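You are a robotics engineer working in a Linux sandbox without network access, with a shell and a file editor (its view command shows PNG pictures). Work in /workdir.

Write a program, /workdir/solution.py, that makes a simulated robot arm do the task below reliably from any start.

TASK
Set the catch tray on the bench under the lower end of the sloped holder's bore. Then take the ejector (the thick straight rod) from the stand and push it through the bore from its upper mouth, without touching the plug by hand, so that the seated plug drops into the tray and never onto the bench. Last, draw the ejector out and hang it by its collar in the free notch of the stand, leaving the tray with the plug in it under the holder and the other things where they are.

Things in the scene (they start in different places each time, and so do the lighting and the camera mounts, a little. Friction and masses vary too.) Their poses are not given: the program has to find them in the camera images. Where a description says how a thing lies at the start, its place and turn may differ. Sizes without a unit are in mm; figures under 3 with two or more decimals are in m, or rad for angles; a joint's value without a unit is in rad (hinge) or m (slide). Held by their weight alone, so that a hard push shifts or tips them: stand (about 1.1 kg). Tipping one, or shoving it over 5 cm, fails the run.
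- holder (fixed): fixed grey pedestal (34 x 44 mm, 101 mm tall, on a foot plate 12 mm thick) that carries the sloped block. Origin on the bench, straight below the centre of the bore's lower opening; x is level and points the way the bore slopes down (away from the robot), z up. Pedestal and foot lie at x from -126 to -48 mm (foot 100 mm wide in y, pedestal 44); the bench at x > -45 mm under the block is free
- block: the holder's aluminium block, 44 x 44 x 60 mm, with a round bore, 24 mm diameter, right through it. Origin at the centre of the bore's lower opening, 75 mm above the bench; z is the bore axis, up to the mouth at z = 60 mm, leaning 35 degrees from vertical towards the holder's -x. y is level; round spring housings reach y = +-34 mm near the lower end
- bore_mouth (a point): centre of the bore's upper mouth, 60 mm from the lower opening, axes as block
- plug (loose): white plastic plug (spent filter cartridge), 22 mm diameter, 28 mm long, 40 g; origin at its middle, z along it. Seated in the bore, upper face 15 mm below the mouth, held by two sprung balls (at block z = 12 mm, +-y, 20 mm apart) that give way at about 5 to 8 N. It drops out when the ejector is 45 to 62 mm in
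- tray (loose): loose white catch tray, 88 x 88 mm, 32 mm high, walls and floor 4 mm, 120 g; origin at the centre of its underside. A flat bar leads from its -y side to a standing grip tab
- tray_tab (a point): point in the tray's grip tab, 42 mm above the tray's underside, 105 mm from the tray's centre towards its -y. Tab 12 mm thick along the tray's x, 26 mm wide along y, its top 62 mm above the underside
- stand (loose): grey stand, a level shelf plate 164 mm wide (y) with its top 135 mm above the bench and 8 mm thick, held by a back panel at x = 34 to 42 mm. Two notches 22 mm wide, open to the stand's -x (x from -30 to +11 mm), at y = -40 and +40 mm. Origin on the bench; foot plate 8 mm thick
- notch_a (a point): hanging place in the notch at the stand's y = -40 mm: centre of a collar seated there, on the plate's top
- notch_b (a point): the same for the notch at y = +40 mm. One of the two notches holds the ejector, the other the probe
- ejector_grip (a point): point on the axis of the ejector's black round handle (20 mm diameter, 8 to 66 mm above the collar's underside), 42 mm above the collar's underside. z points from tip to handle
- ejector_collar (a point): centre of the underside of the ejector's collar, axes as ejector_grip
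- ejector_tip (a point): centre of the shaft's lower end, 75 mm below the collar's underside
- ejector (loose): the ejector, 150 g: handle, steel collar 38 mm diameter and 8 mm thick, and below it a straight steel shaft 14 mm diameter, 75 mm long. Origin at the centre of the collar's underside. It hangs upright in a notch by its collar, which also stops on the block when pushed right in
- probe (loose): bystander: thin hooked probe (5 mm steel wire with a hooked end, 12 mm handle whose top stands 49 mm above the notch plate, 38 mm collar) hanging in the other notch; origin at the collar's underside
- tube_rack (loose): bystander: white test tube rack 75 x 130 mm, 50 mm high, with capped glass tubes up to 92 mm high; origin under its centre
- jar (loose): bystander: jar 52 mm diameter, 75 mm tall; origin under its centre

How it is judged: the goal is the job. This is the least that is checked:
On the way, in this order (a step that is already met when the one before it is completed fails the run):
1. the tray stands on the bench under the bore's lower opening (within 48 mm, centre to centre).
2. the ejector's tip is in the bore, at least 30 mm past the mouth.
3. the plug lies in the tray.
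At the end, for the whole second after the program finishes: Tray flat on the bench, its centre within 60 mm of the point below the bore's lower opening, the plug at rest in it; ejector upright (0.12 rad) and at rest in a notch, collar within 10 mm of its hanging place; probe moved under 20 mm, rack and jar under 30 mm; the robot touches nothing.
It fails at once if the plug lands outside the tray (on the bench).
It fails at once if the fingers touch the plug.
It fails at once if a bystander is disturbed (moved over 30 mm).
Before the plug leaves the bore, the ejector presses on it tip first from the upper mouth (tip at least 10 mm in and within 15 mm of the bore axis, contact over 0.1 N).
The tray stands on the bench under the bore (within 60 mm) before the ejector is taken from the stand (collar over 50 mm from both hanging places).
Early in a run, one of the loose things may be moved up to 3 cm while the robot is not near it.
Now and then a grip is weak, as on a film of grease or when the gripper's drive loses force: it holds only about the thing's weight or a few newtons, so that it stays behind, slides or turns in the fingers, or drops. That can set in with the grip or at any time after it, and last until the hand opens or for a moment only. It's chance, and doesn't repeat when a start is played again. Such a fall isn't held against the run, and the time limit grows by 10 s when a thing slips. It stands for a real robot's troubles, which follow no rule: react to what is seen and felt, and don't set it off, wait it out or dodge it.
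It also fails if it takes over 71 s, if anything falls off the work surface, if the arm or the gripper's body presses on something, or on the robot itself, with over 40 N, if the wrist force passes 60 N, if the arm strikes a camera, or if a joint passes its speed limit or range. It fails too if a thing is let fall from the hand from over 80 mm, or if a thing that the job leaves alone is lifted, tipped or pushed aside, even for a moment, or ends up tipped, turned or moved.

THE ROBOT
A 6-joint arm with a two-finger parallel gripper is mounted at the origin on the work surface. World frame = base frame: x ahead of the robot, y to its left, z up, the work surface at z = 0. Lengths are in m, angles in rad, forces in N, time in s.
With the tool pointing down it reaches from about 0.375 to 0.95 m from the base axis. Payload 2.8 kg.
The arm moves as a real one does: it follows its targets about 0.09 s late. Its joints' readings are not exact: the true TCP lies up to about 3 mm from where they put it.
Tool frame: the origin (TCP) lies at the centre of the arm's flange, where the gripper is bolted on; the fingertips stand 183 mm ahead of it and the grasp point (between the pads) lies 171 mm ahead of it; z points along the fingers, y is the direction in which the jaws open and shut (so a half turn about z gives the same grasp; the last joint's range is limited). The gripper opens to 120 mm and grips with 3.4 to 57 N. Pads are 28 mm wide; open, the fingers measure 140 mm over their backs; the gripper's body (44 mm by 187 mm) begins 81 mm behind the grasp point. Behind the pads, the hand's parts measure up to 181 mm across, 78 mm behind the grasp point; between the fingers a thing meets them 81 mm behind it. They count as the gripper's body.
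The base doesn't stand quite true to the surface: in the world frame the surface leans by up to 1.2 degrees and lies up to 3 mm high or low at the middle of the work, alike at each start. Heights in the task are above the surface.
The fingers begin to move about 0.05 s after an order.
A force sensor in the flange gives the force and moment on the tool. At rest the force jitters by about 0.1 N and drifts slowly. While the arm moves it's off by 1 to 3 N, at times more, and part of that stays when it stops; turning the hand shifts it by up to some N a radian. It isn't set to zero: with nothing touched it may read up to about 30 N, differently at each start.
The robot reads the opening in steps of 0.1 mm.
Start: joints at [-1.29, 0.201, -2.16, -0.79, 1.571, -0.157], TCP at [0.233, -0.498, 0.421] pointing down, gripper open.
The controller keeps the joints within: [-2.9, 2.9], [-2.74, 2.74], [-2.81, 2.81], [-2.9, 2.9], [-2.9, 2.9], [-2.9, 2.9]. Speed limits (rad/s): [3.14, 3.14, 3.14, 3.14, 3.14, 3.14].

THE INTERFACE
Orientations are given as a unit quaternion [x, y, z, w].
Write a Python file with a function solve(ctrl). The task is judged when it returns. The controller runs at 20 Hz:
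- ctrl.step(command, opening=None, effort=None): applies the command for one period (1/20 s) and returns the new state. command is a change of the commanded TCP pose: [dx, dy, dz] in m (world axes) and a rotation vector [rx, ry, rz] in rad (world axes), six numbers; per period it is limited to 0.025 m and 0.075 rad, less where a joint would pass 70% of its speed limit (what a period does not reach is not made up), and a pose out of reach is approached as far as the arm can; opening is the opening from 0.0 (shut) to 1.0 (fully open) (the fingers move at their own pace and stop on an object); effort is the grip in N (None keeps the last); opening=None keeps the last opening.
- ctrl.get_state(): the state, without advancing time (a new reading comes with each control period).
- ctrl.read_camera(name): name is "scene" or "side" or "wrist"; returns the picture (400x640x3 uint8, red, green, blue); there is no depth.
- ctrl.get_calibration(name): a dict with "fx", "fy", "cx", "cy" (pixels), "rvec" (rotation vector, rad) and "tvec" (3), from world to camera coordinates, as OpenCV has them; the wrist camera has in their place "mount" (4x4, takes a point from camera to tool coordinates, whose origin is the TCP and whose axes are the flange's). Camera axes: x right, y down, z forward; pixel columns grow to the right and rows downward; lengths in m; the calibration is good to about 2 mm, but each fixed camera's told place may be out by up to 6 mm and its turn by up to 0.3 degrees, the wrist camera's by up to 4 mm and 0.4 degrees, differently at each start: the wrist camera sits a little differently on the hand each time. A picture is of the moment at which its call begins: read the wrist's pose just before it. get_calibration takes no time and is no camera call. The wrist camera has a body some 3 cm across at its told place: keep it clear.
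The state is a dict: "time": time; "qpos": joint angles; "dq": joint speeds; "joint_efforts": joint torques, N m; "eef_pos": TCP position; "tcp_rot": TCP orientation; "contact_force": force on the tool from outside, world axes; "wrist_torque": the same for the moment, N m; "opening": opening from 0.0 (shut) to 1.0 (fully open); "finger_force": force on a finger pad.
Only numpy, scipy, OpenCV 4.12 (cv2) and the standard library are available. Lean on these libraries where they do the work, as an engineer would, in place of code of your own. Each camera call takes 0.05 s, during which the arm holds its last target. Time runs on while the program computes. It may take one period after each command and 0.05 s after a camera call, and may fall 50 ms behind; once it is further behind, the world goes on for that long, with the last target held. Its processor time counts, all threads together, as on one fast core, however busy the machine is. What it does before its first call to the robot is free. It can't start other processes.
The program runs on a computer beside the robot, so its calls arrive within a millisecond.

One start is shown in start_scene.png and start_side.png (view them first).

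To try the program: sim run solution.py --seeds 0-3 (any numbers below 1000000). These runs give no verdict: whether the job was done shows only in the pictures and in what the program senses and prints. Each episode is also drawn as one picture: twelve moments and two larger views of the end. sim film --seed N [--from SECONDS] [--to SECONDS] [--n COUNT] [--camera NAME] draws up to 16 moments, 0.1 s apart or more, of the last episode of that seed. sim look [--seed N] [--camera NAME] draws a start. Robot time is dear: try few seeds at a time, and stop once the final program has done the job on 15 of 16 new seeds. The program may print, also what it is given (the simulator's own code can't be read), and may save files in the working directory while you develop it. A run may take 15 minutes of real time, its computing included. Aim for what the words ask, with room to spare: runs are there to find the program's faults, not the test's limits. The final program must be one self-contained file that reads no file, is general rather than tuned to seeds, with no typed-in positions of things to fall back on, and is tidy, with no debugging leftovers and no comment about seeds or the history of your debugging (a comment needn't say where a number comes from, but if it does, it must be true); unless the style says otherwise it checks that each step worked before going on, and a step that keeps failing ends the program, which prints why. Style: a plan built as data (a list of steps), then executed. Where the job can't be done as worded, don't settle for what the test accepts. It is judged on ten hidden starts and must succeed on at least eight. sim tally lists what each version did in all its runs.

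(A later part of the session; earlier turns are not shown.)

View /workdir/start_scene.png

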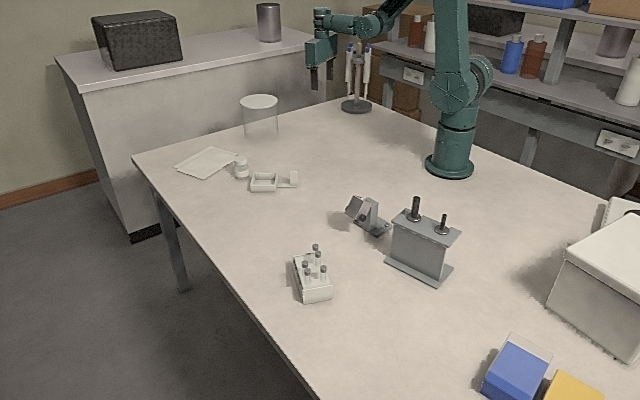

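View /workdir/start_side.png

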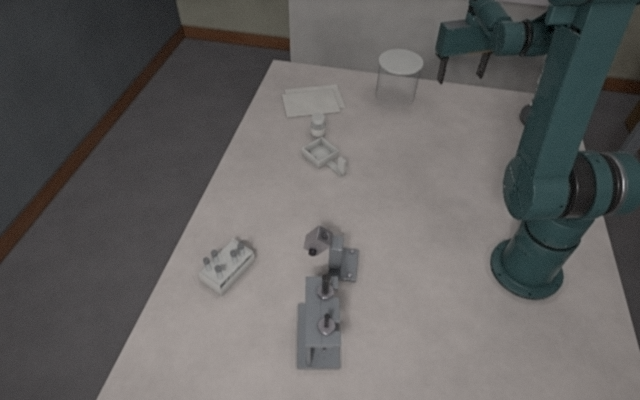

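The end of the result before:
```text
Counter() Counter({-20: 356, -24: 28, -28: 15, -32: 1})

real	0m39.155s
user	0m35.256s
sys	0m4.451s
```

```bash
cd /workdir && awk 'length>120' solution.py; sim run solution.py --seeds 25 | grep -v drawn; sim run solution.py --seeds 28-31 | grep -v drawn
```

```text
seed 25: ran (40.72 s, 1.87 s of it while the program computed)
  peaks (forces smoothed over 0.04 s; joint_speed as a share of its limit): {'wrist_N': 10.18, 'joint_speed': 0.51}
  printed:
    39.1 s: done, the plug is pushed out and the ejector hangs in its notch.
1 run
seed 28: ran (37.81 s, 1.91 s of it while the program computed)
  peaks (forces smoothed over 0.04 s; joint_speed as a share of its limit): {'wrist_N': 6.84, 'joint_speed': 0.57}
  printed:
    36.2 s: done, the plug is pushed out and the ejector hangs in its notch.
seed 29: ran (40.28 s, 2.33 s of it while the program computed)
  peaks (forces smoothed over 0.04 s; joint_speed as a share of its limit): {'wrist_N': 3.61, 'joint_speed': 0.54}
  printed:
    38.7 s: done, the plug is pushed out and the ejector hangs in its notch.
seed 30: ran (37.93 s, 2.08 s of it while the program computed)
  peaks (forces smoothed over 0.04 s; joint_speed as a share of its limit): {'wrist_N': 7.59, 'joint_speed': 0.53}
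  printed:
    36.3 s: done, the plug is pushed out and the ejector hangs in its notch.
seed 31: ran (37.49 s, 2.79 s of it while the program computed)
  peaks (forces smoothed over 0.04 s; joint_speed as a share of its limit): {'wrist_N': 10.84, 'joint_speed': 0.58}
  printed:
    35.9 s: done, the plug is pushed out and the ejector hangs in its notch.
4 run
```

```bash
cd /workdir && sim run solution.py --seeds 32-35 | grep -v drawn
```

```text
seed 32: ran (38.4 s, 2.05 s of it while the program computed)
  peaks (forces smoothed over 0.04 s; joint_speed as a share of its limit): {'wrist_N': 7.03, 'joint_speed': 0.54}
  printed:
    36.9 s: done, the plug is pushed out and the ejector hangs in its notch.
seed 33: ran (40.25 s, 2.3 s of it while the program computed)
  peaks (forces smoothed over 0.04 s; joint_speed as a share of its limit): {'wrist_N': 3.92, 'joint_speed': 0.49}
  printed:
    38.7 s: done, the plug is pushed out and the ejector hangs in its notch.
seed 34: ran (41.01 s, 1.86 s of it while the program computed)
  peaks (forces smoothed over 0.04 s; joint_speed as a share of its limit): {'wrist_N': 7.81, 'joint_speed': 0.57}
  printed:
    39.4 s: done, the plug is pushed out and the ejector hangs in its notch.
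seed 35: ran (39.86 s, 2.61 s of it while the program computed)
  peaks (forces smoothed over 0.04 s; joint_speed as a share of its limit): {'wrist_N': 6.41, 'joint_speed': 0.5}
  printed:
    38.3 s: done, the plug is pushed out and the ejector hangs in its notch.
4 run
```

```bash
cd /workdir && sim tally | tail -6; ls -t pics | head -12; cat dev/vis.py dev/arm.py dev/job.py | cmp - solution.py && echo same
```

```text
version 16, dev/run_19.py: 1 runs, on seeds 19; peak wrist force 11 N, highest fall 85 mm, largest shift of a thing to be left alone 0 mm
version 17, dev/run_19.py: 1 runs, on seeds 19; peak wrist force 18 N, highest fall 75 mm, largest shift of a thing to be left alone 0 mm
version 18, dev/run_17.py: 1 runs, on seeds 17; peak wrist force 11 N, highest fall 60 mm, largest shift of a thing to be left alone 0 mm
version 19, solution.py: 8 runs, on seeds 20-27; peak wrist force 12 N, highest fall 39 mm, largest shift of a thing to be left alone 0 mm
version 20, dev/run_25.py: 1 runs, on seeds 25; peak wrist force 10 N, highest fall 0 mm, largest shift of a thing to be left alone 0 mm
version 21, solution.py as it stands: 9 runs, on seeds 25,28-35; peak wrist force 11 N, highest fall 36 mm, largest shift of a thing to be left alone 0 mm
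film_57_35.png
film_57_34.png
film_57_33.png
film_57_32.png
film_53_31.png
film_53_30.png
film_53_29.png
film_53_28.png
film_49_25.png
film_48_25.png
film_47_27.png
film_47_26.png
same
```

```bash
cd /workdir && sim run solution.py --seeds 36-39 | grep -v drawn
```

```text
seed 36: ran (39.68 s, 1.97 s of it while the program computed)
  peaks (forces smoothed over 0.04 s; joint_speed as a share of its limit): {'wrist_N': 7.69, 'joint_speed': 0.5}
  printed:
    38.1 s: done, the plug is pushed out and the ejector hangs in its notch.
seed 37: ran (48.9 s, 2.4 s of it while the program computed)
  peaks (forces smoothed over 0.04 s; joint_speed as a share of its limit): {'wrist_N': 6.21, 'joint_speed': 0.5}
  printed:
    8.6 s, carry the tray under the bore: the grip has lost its force
    47.4 s: done, the plug is pushed out and the ejector hangs in its notch.
seed 38: ran (41.11 s, 1.86 s of it while the program computed)
  peaks (forces smoothed over 0.04 s; joint_speed as a share of its limit): {'wrist_N': 7.52, 'joint_speed': 0.5}
  printed:
    39.6 s: done, the plug is pushed out and the ejector hangs in its notch.
seed 39: ran (43.43 s, 2.18 s of it while the program computed)
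  peaks (forces smoothed over 0.04 s; joint_speed as a share of its limit): {'wrist_N': 6.56, 'joint_speed': 0.49}
  printed:
    41.9 s: done, the plug is pushed out and the ejector hangs in its notch.
4 run
```

```bash
cd /workdir && sim run solution.py --seeds 40-43 | grep -v drawn; python3 - <<'E'
import cv2,glob,numpy as np,os
ims=[]
for s in range(28,44):
    f=max(glob.glob(f'pics/film_*_{s}.png'),key=os.path.getmtime);im=cv2.imread(f)
    t=np.hstack([im[755:1035,150:450],cv2.resize(im[675:,600:],(373,280)),cv2.resize(im[450:675,900:],(373,280))])
    cv2.putText(t,str(s),(5,25),0,.8,(0,255,255),2);ims.append(t)
for k in(0,1): cv2.imwrite(f'ends{k}.png',np.vstack([np.hstack(ims[8*k+i:8*k+i+2]) for i in range(0,8,2)]))
E
sim tally | tail -1
```

View /workdir/ends0.png

View /workdir/ends1.png

```text
seed 40: ran (38.08 s, 2.12 s of it while the program computed)
  peaks (forces smoothed over 0.04 s; joint_speed as a share of its limit): {'wrist_N': 11.6, 'joint_speed': 0.5}
  printed:
    36.5 s: done, the plug is pushed out and the ejector hangs in its notch.
seed 41: ran (47.76 s, 2.26 s of it while the program computed)
  peaks (forces smoothed over 0.04 s; joint_speed as a share of its limit): {'wrist_N': 5.72, 'joint_speed': 0.57}
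  printed:
    21.4 s, lift the ejector: the ejector slides in the fingers
    46.2 s: done, the plug is pushed out and the ejector hangs in its notch.
seed 42: ran (40.23 s, 2.08 s of it while the program computed)
  peaks (forces smoothed over 0.04 s; joint_speed as a share of its limit): {'wrist_N': 4.52, 'joint_speed': 0.5}
  printed:
    38.6 s: done, the plug is pushed out and the ejector hangs in its notch.
seed 43: ran (42.48 s, 2.18 s of it while the program computed)
  peaks (forces smoothed over 0.04 s; joint_speed as a share of its limit): {'wrist_N': 5.7, 'joint_speed': 0.49}
  printed:
    40.9 s: done, the plug is pushed out and the ejector hangs in its notch.
4 run
version 21, solution.py as it stands: 17 runs, on seeds 25,28-43; peak wrist force 12 N, highest fall 41 mm, largest shift of a thing to be left alone 0 mm
```

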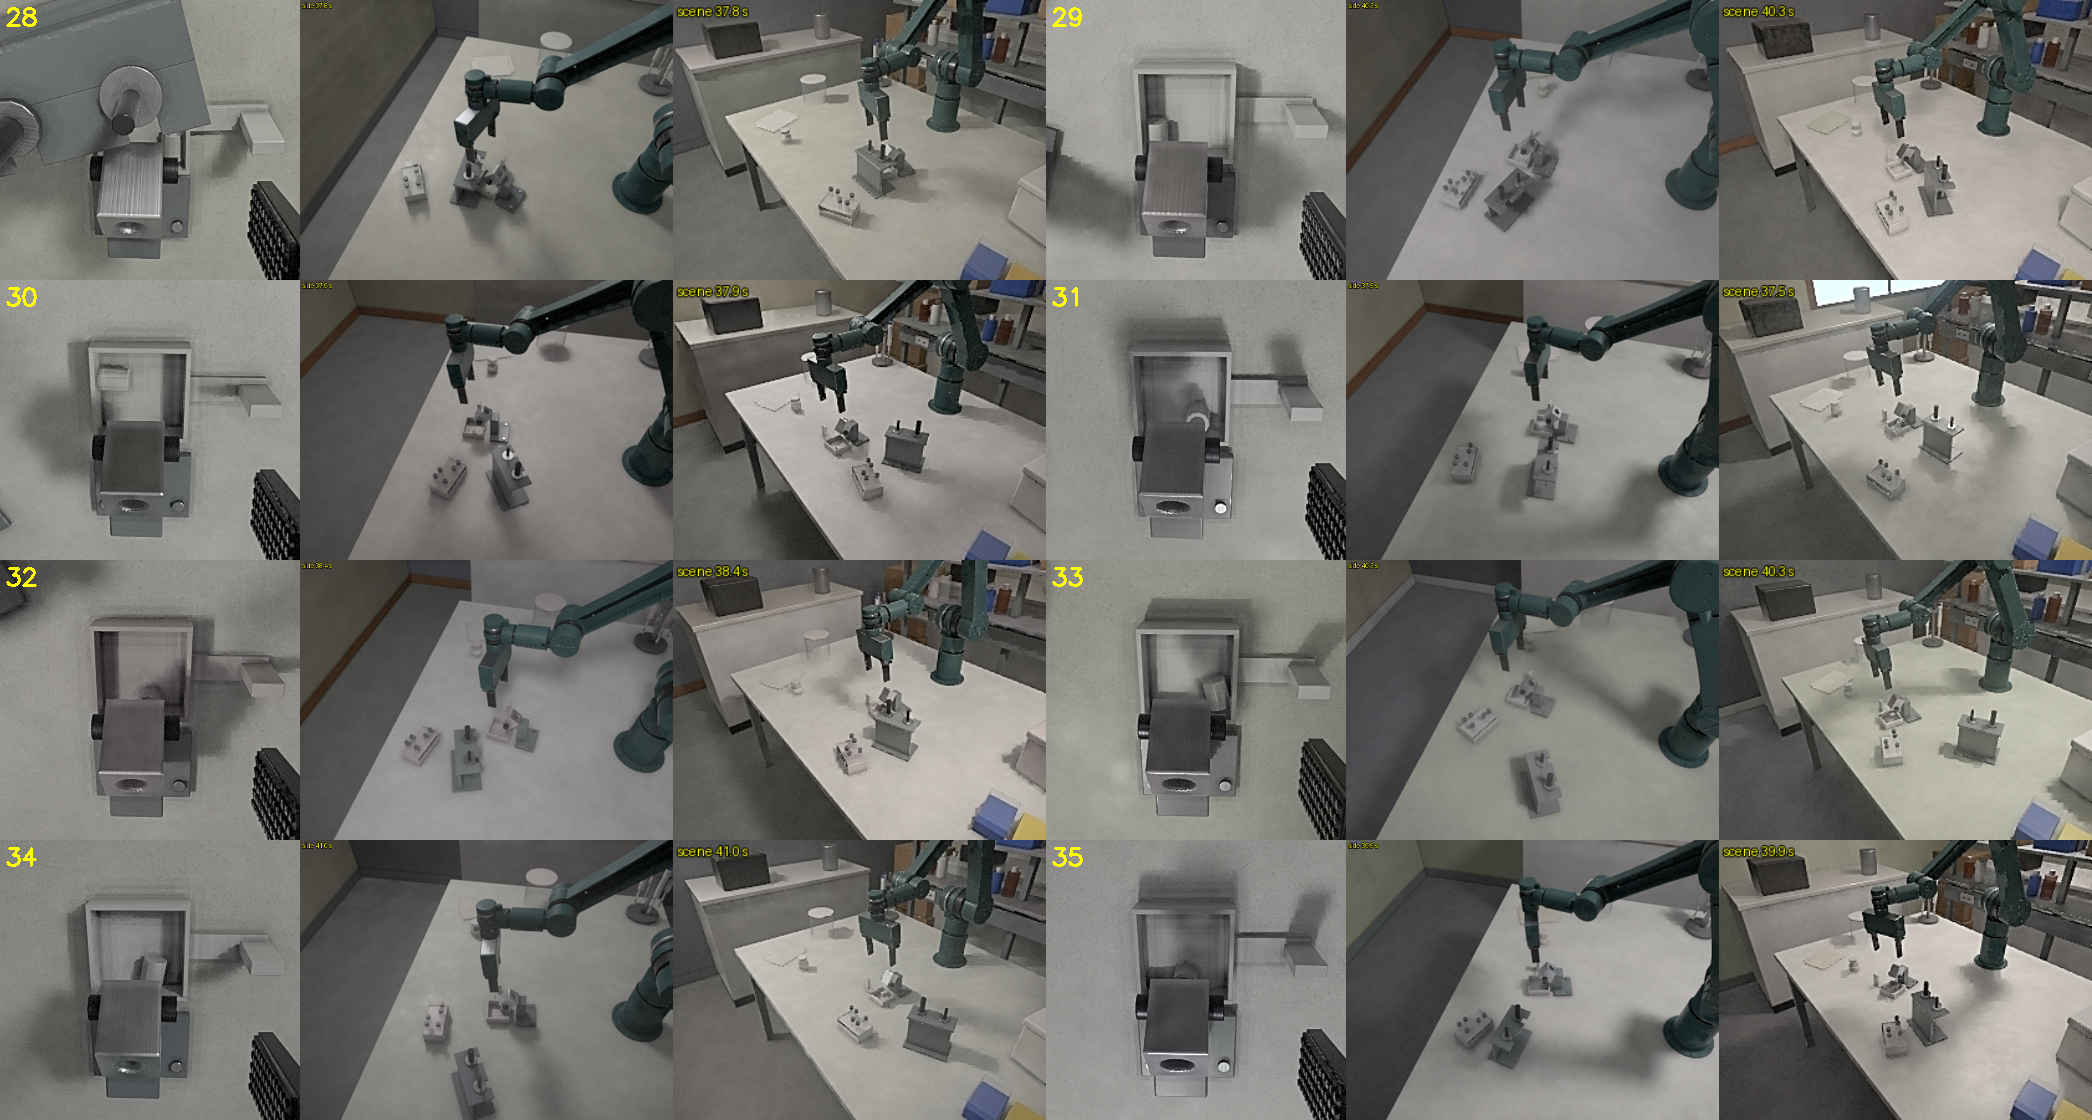

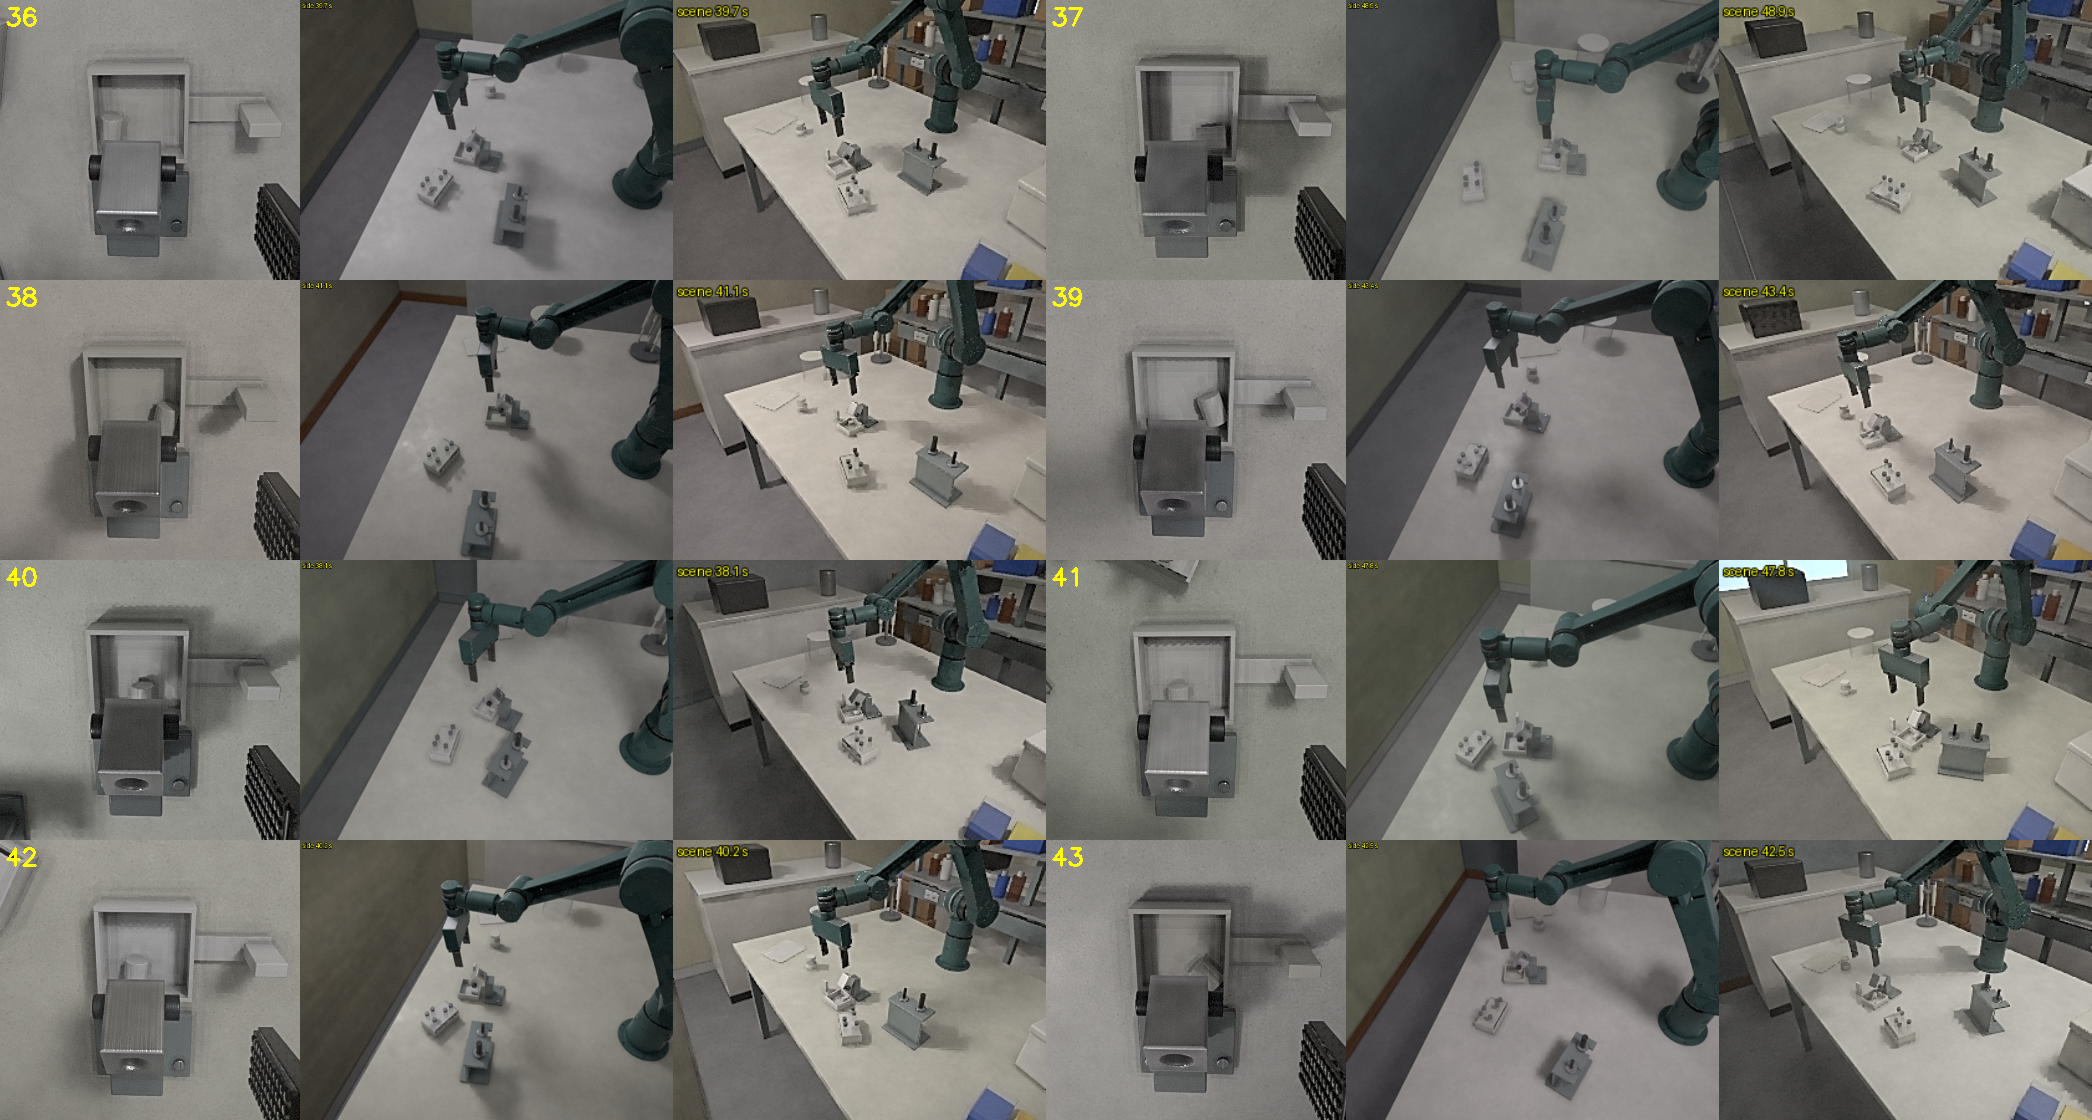

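View /workdir/pics/film_53_28.png

```bash
cd /workdir && sim film --seed 28 --from 22 --to 30 --n 9 --camera wrist; sim film --seed 28 --from 10 --to 37 --n 4 --camera side
```

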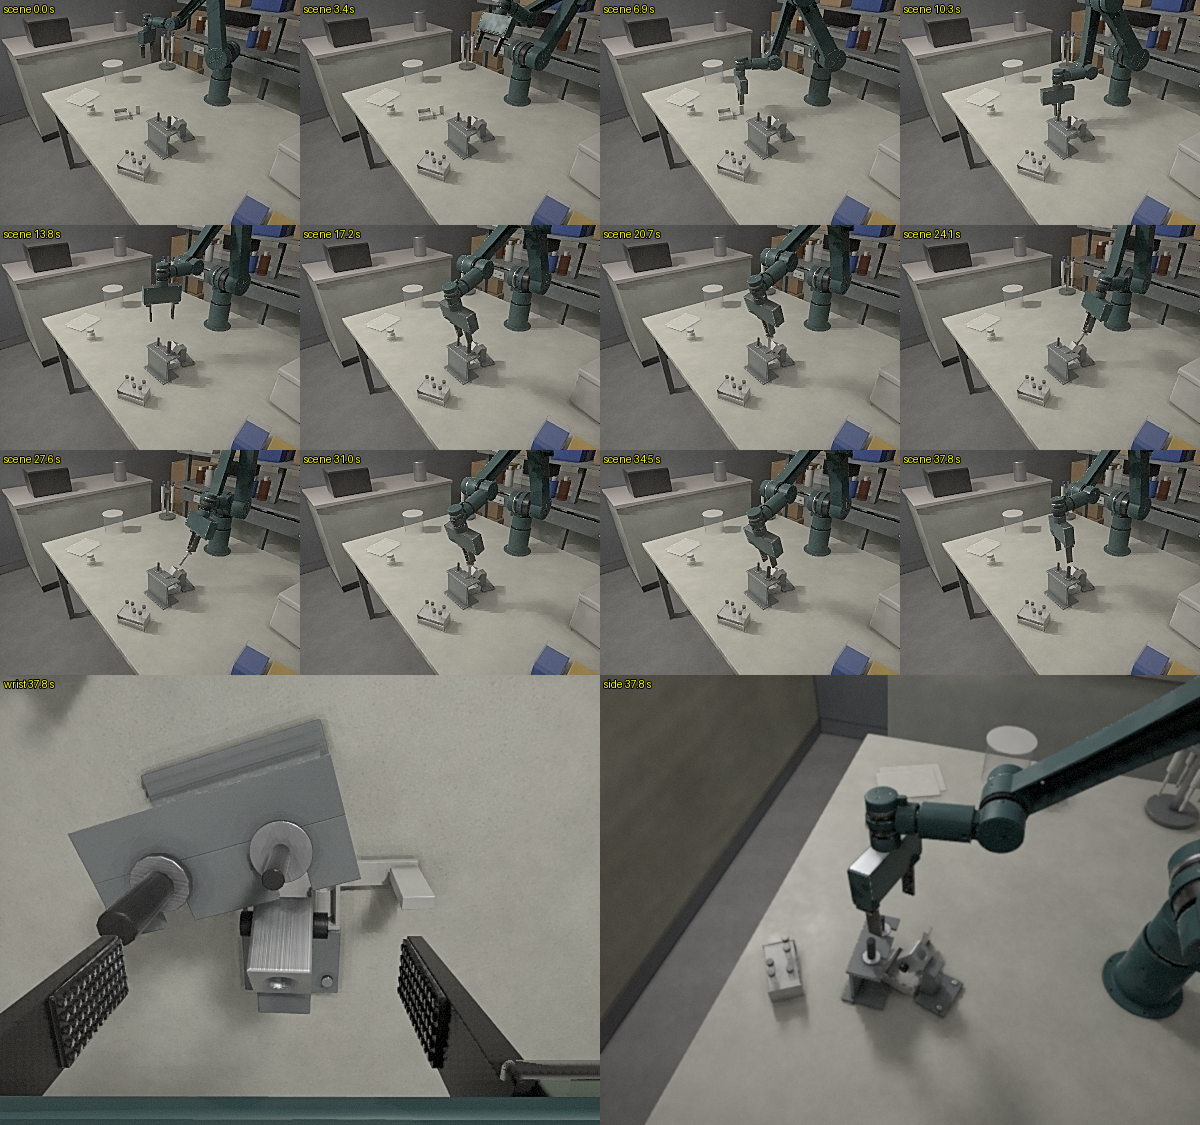

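```text
picture: /workdir/pics/part_2_28.png
picture: /workdir/pics/part_3_28.png
```

View /workdir/pics/part_2_28.png

View /workdir/pics/part_3_28.png

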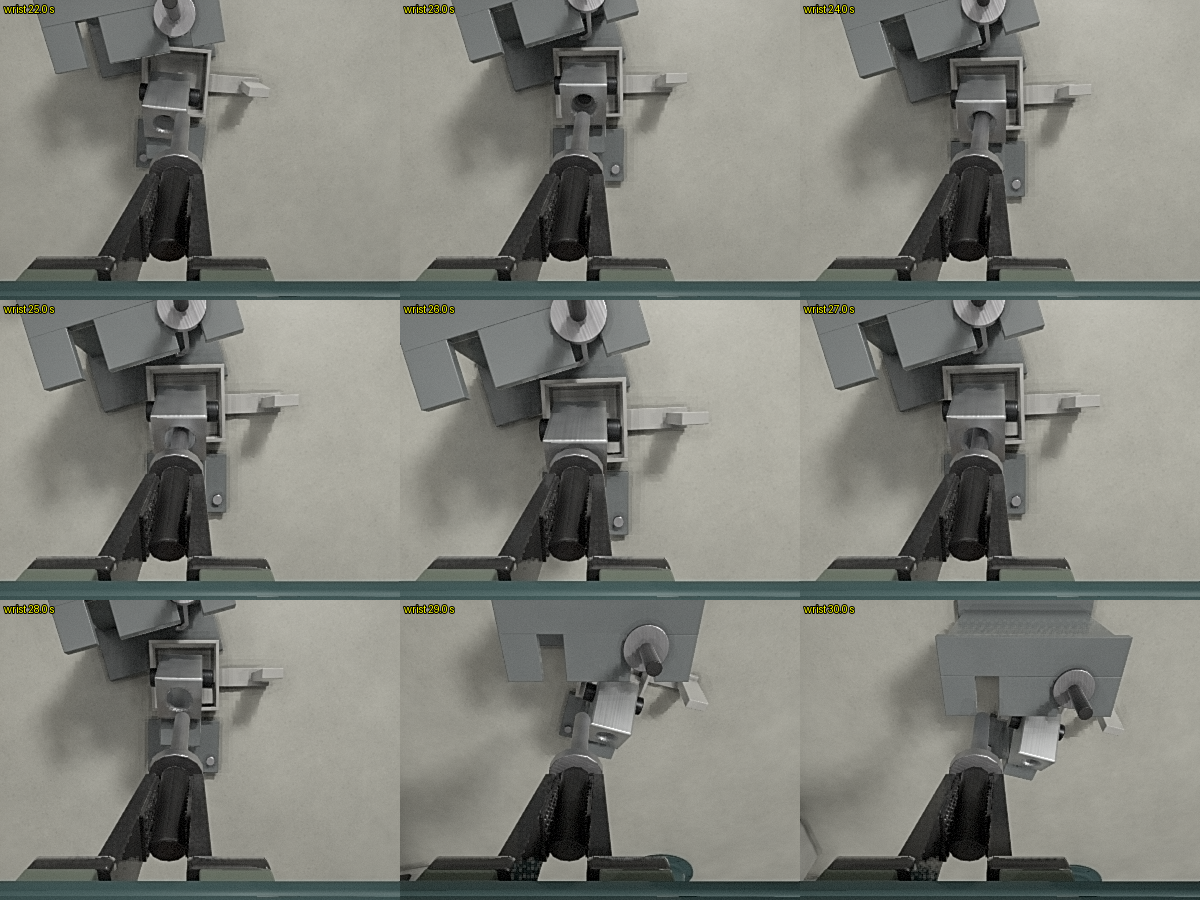

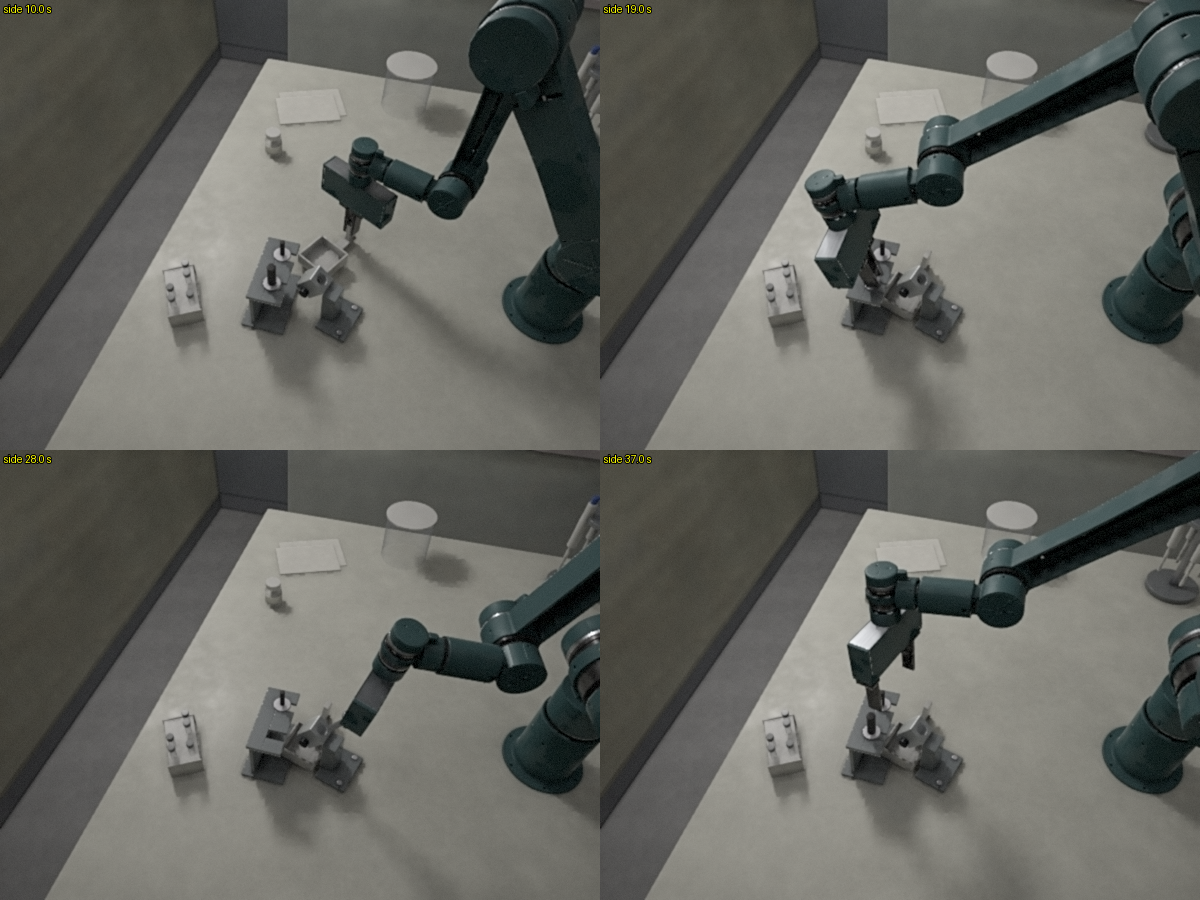

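```bash
cd /workdir && f=$(sim film --seed 28 --from 10.6 --to 13.4 --n 4 --camera wrist | sed 's/picture: //'); g=$(sim film --seed 28 --from 25 --to 28 --n 4 --camera side | sed 's/picture: //'); python3 - "$f" "$g" <<'E'
import cv2,sys,numpy as np
a,b=(cv2.imread(p) for p in sys.argv[1:])
c=[cv2.resize(b[y+225:y+345,x+235:x+385],(600,480),interpolation=cv2.INTER_CUBIC) for x,y in((0,0),(600,450))]
cv2.imwrite('m.png',np.vstack([a,np.hstack(c)]))
E
grep -n -i -E "seed|debug|todo|open\(|pickle" solution.py; python3 -c "import ast;ast.parse(open('solution.py').read())"; wc -l solution.py
```

View /workdir/m.png

```text
1275 solution.py
```

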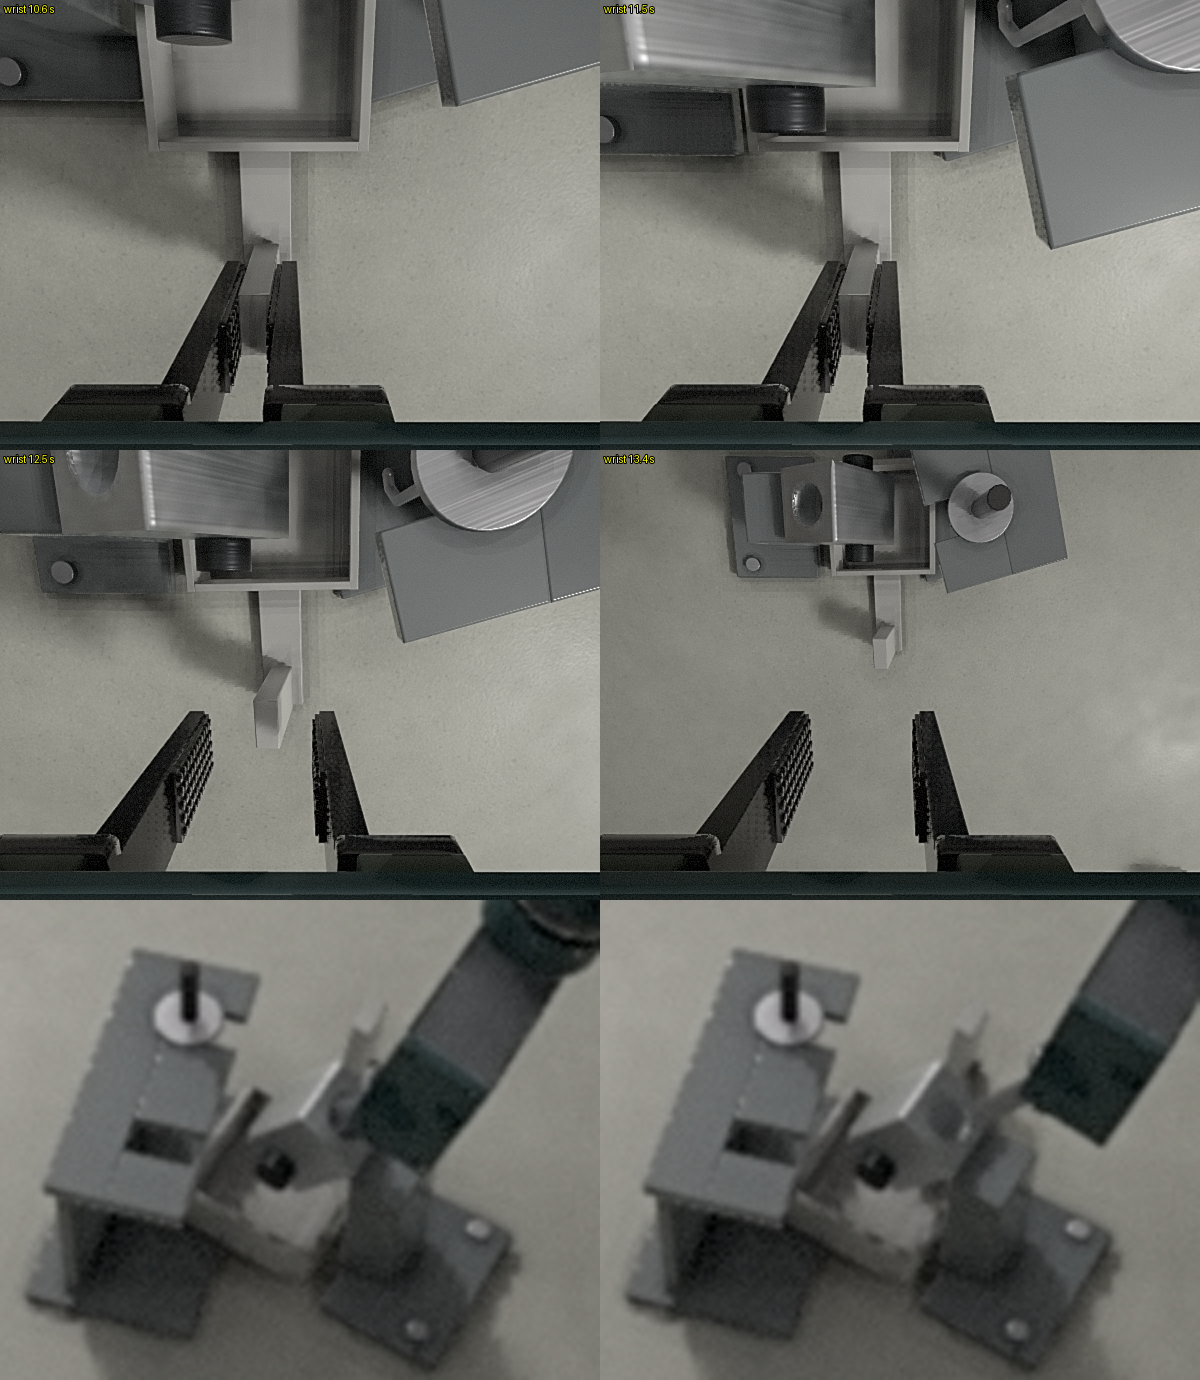

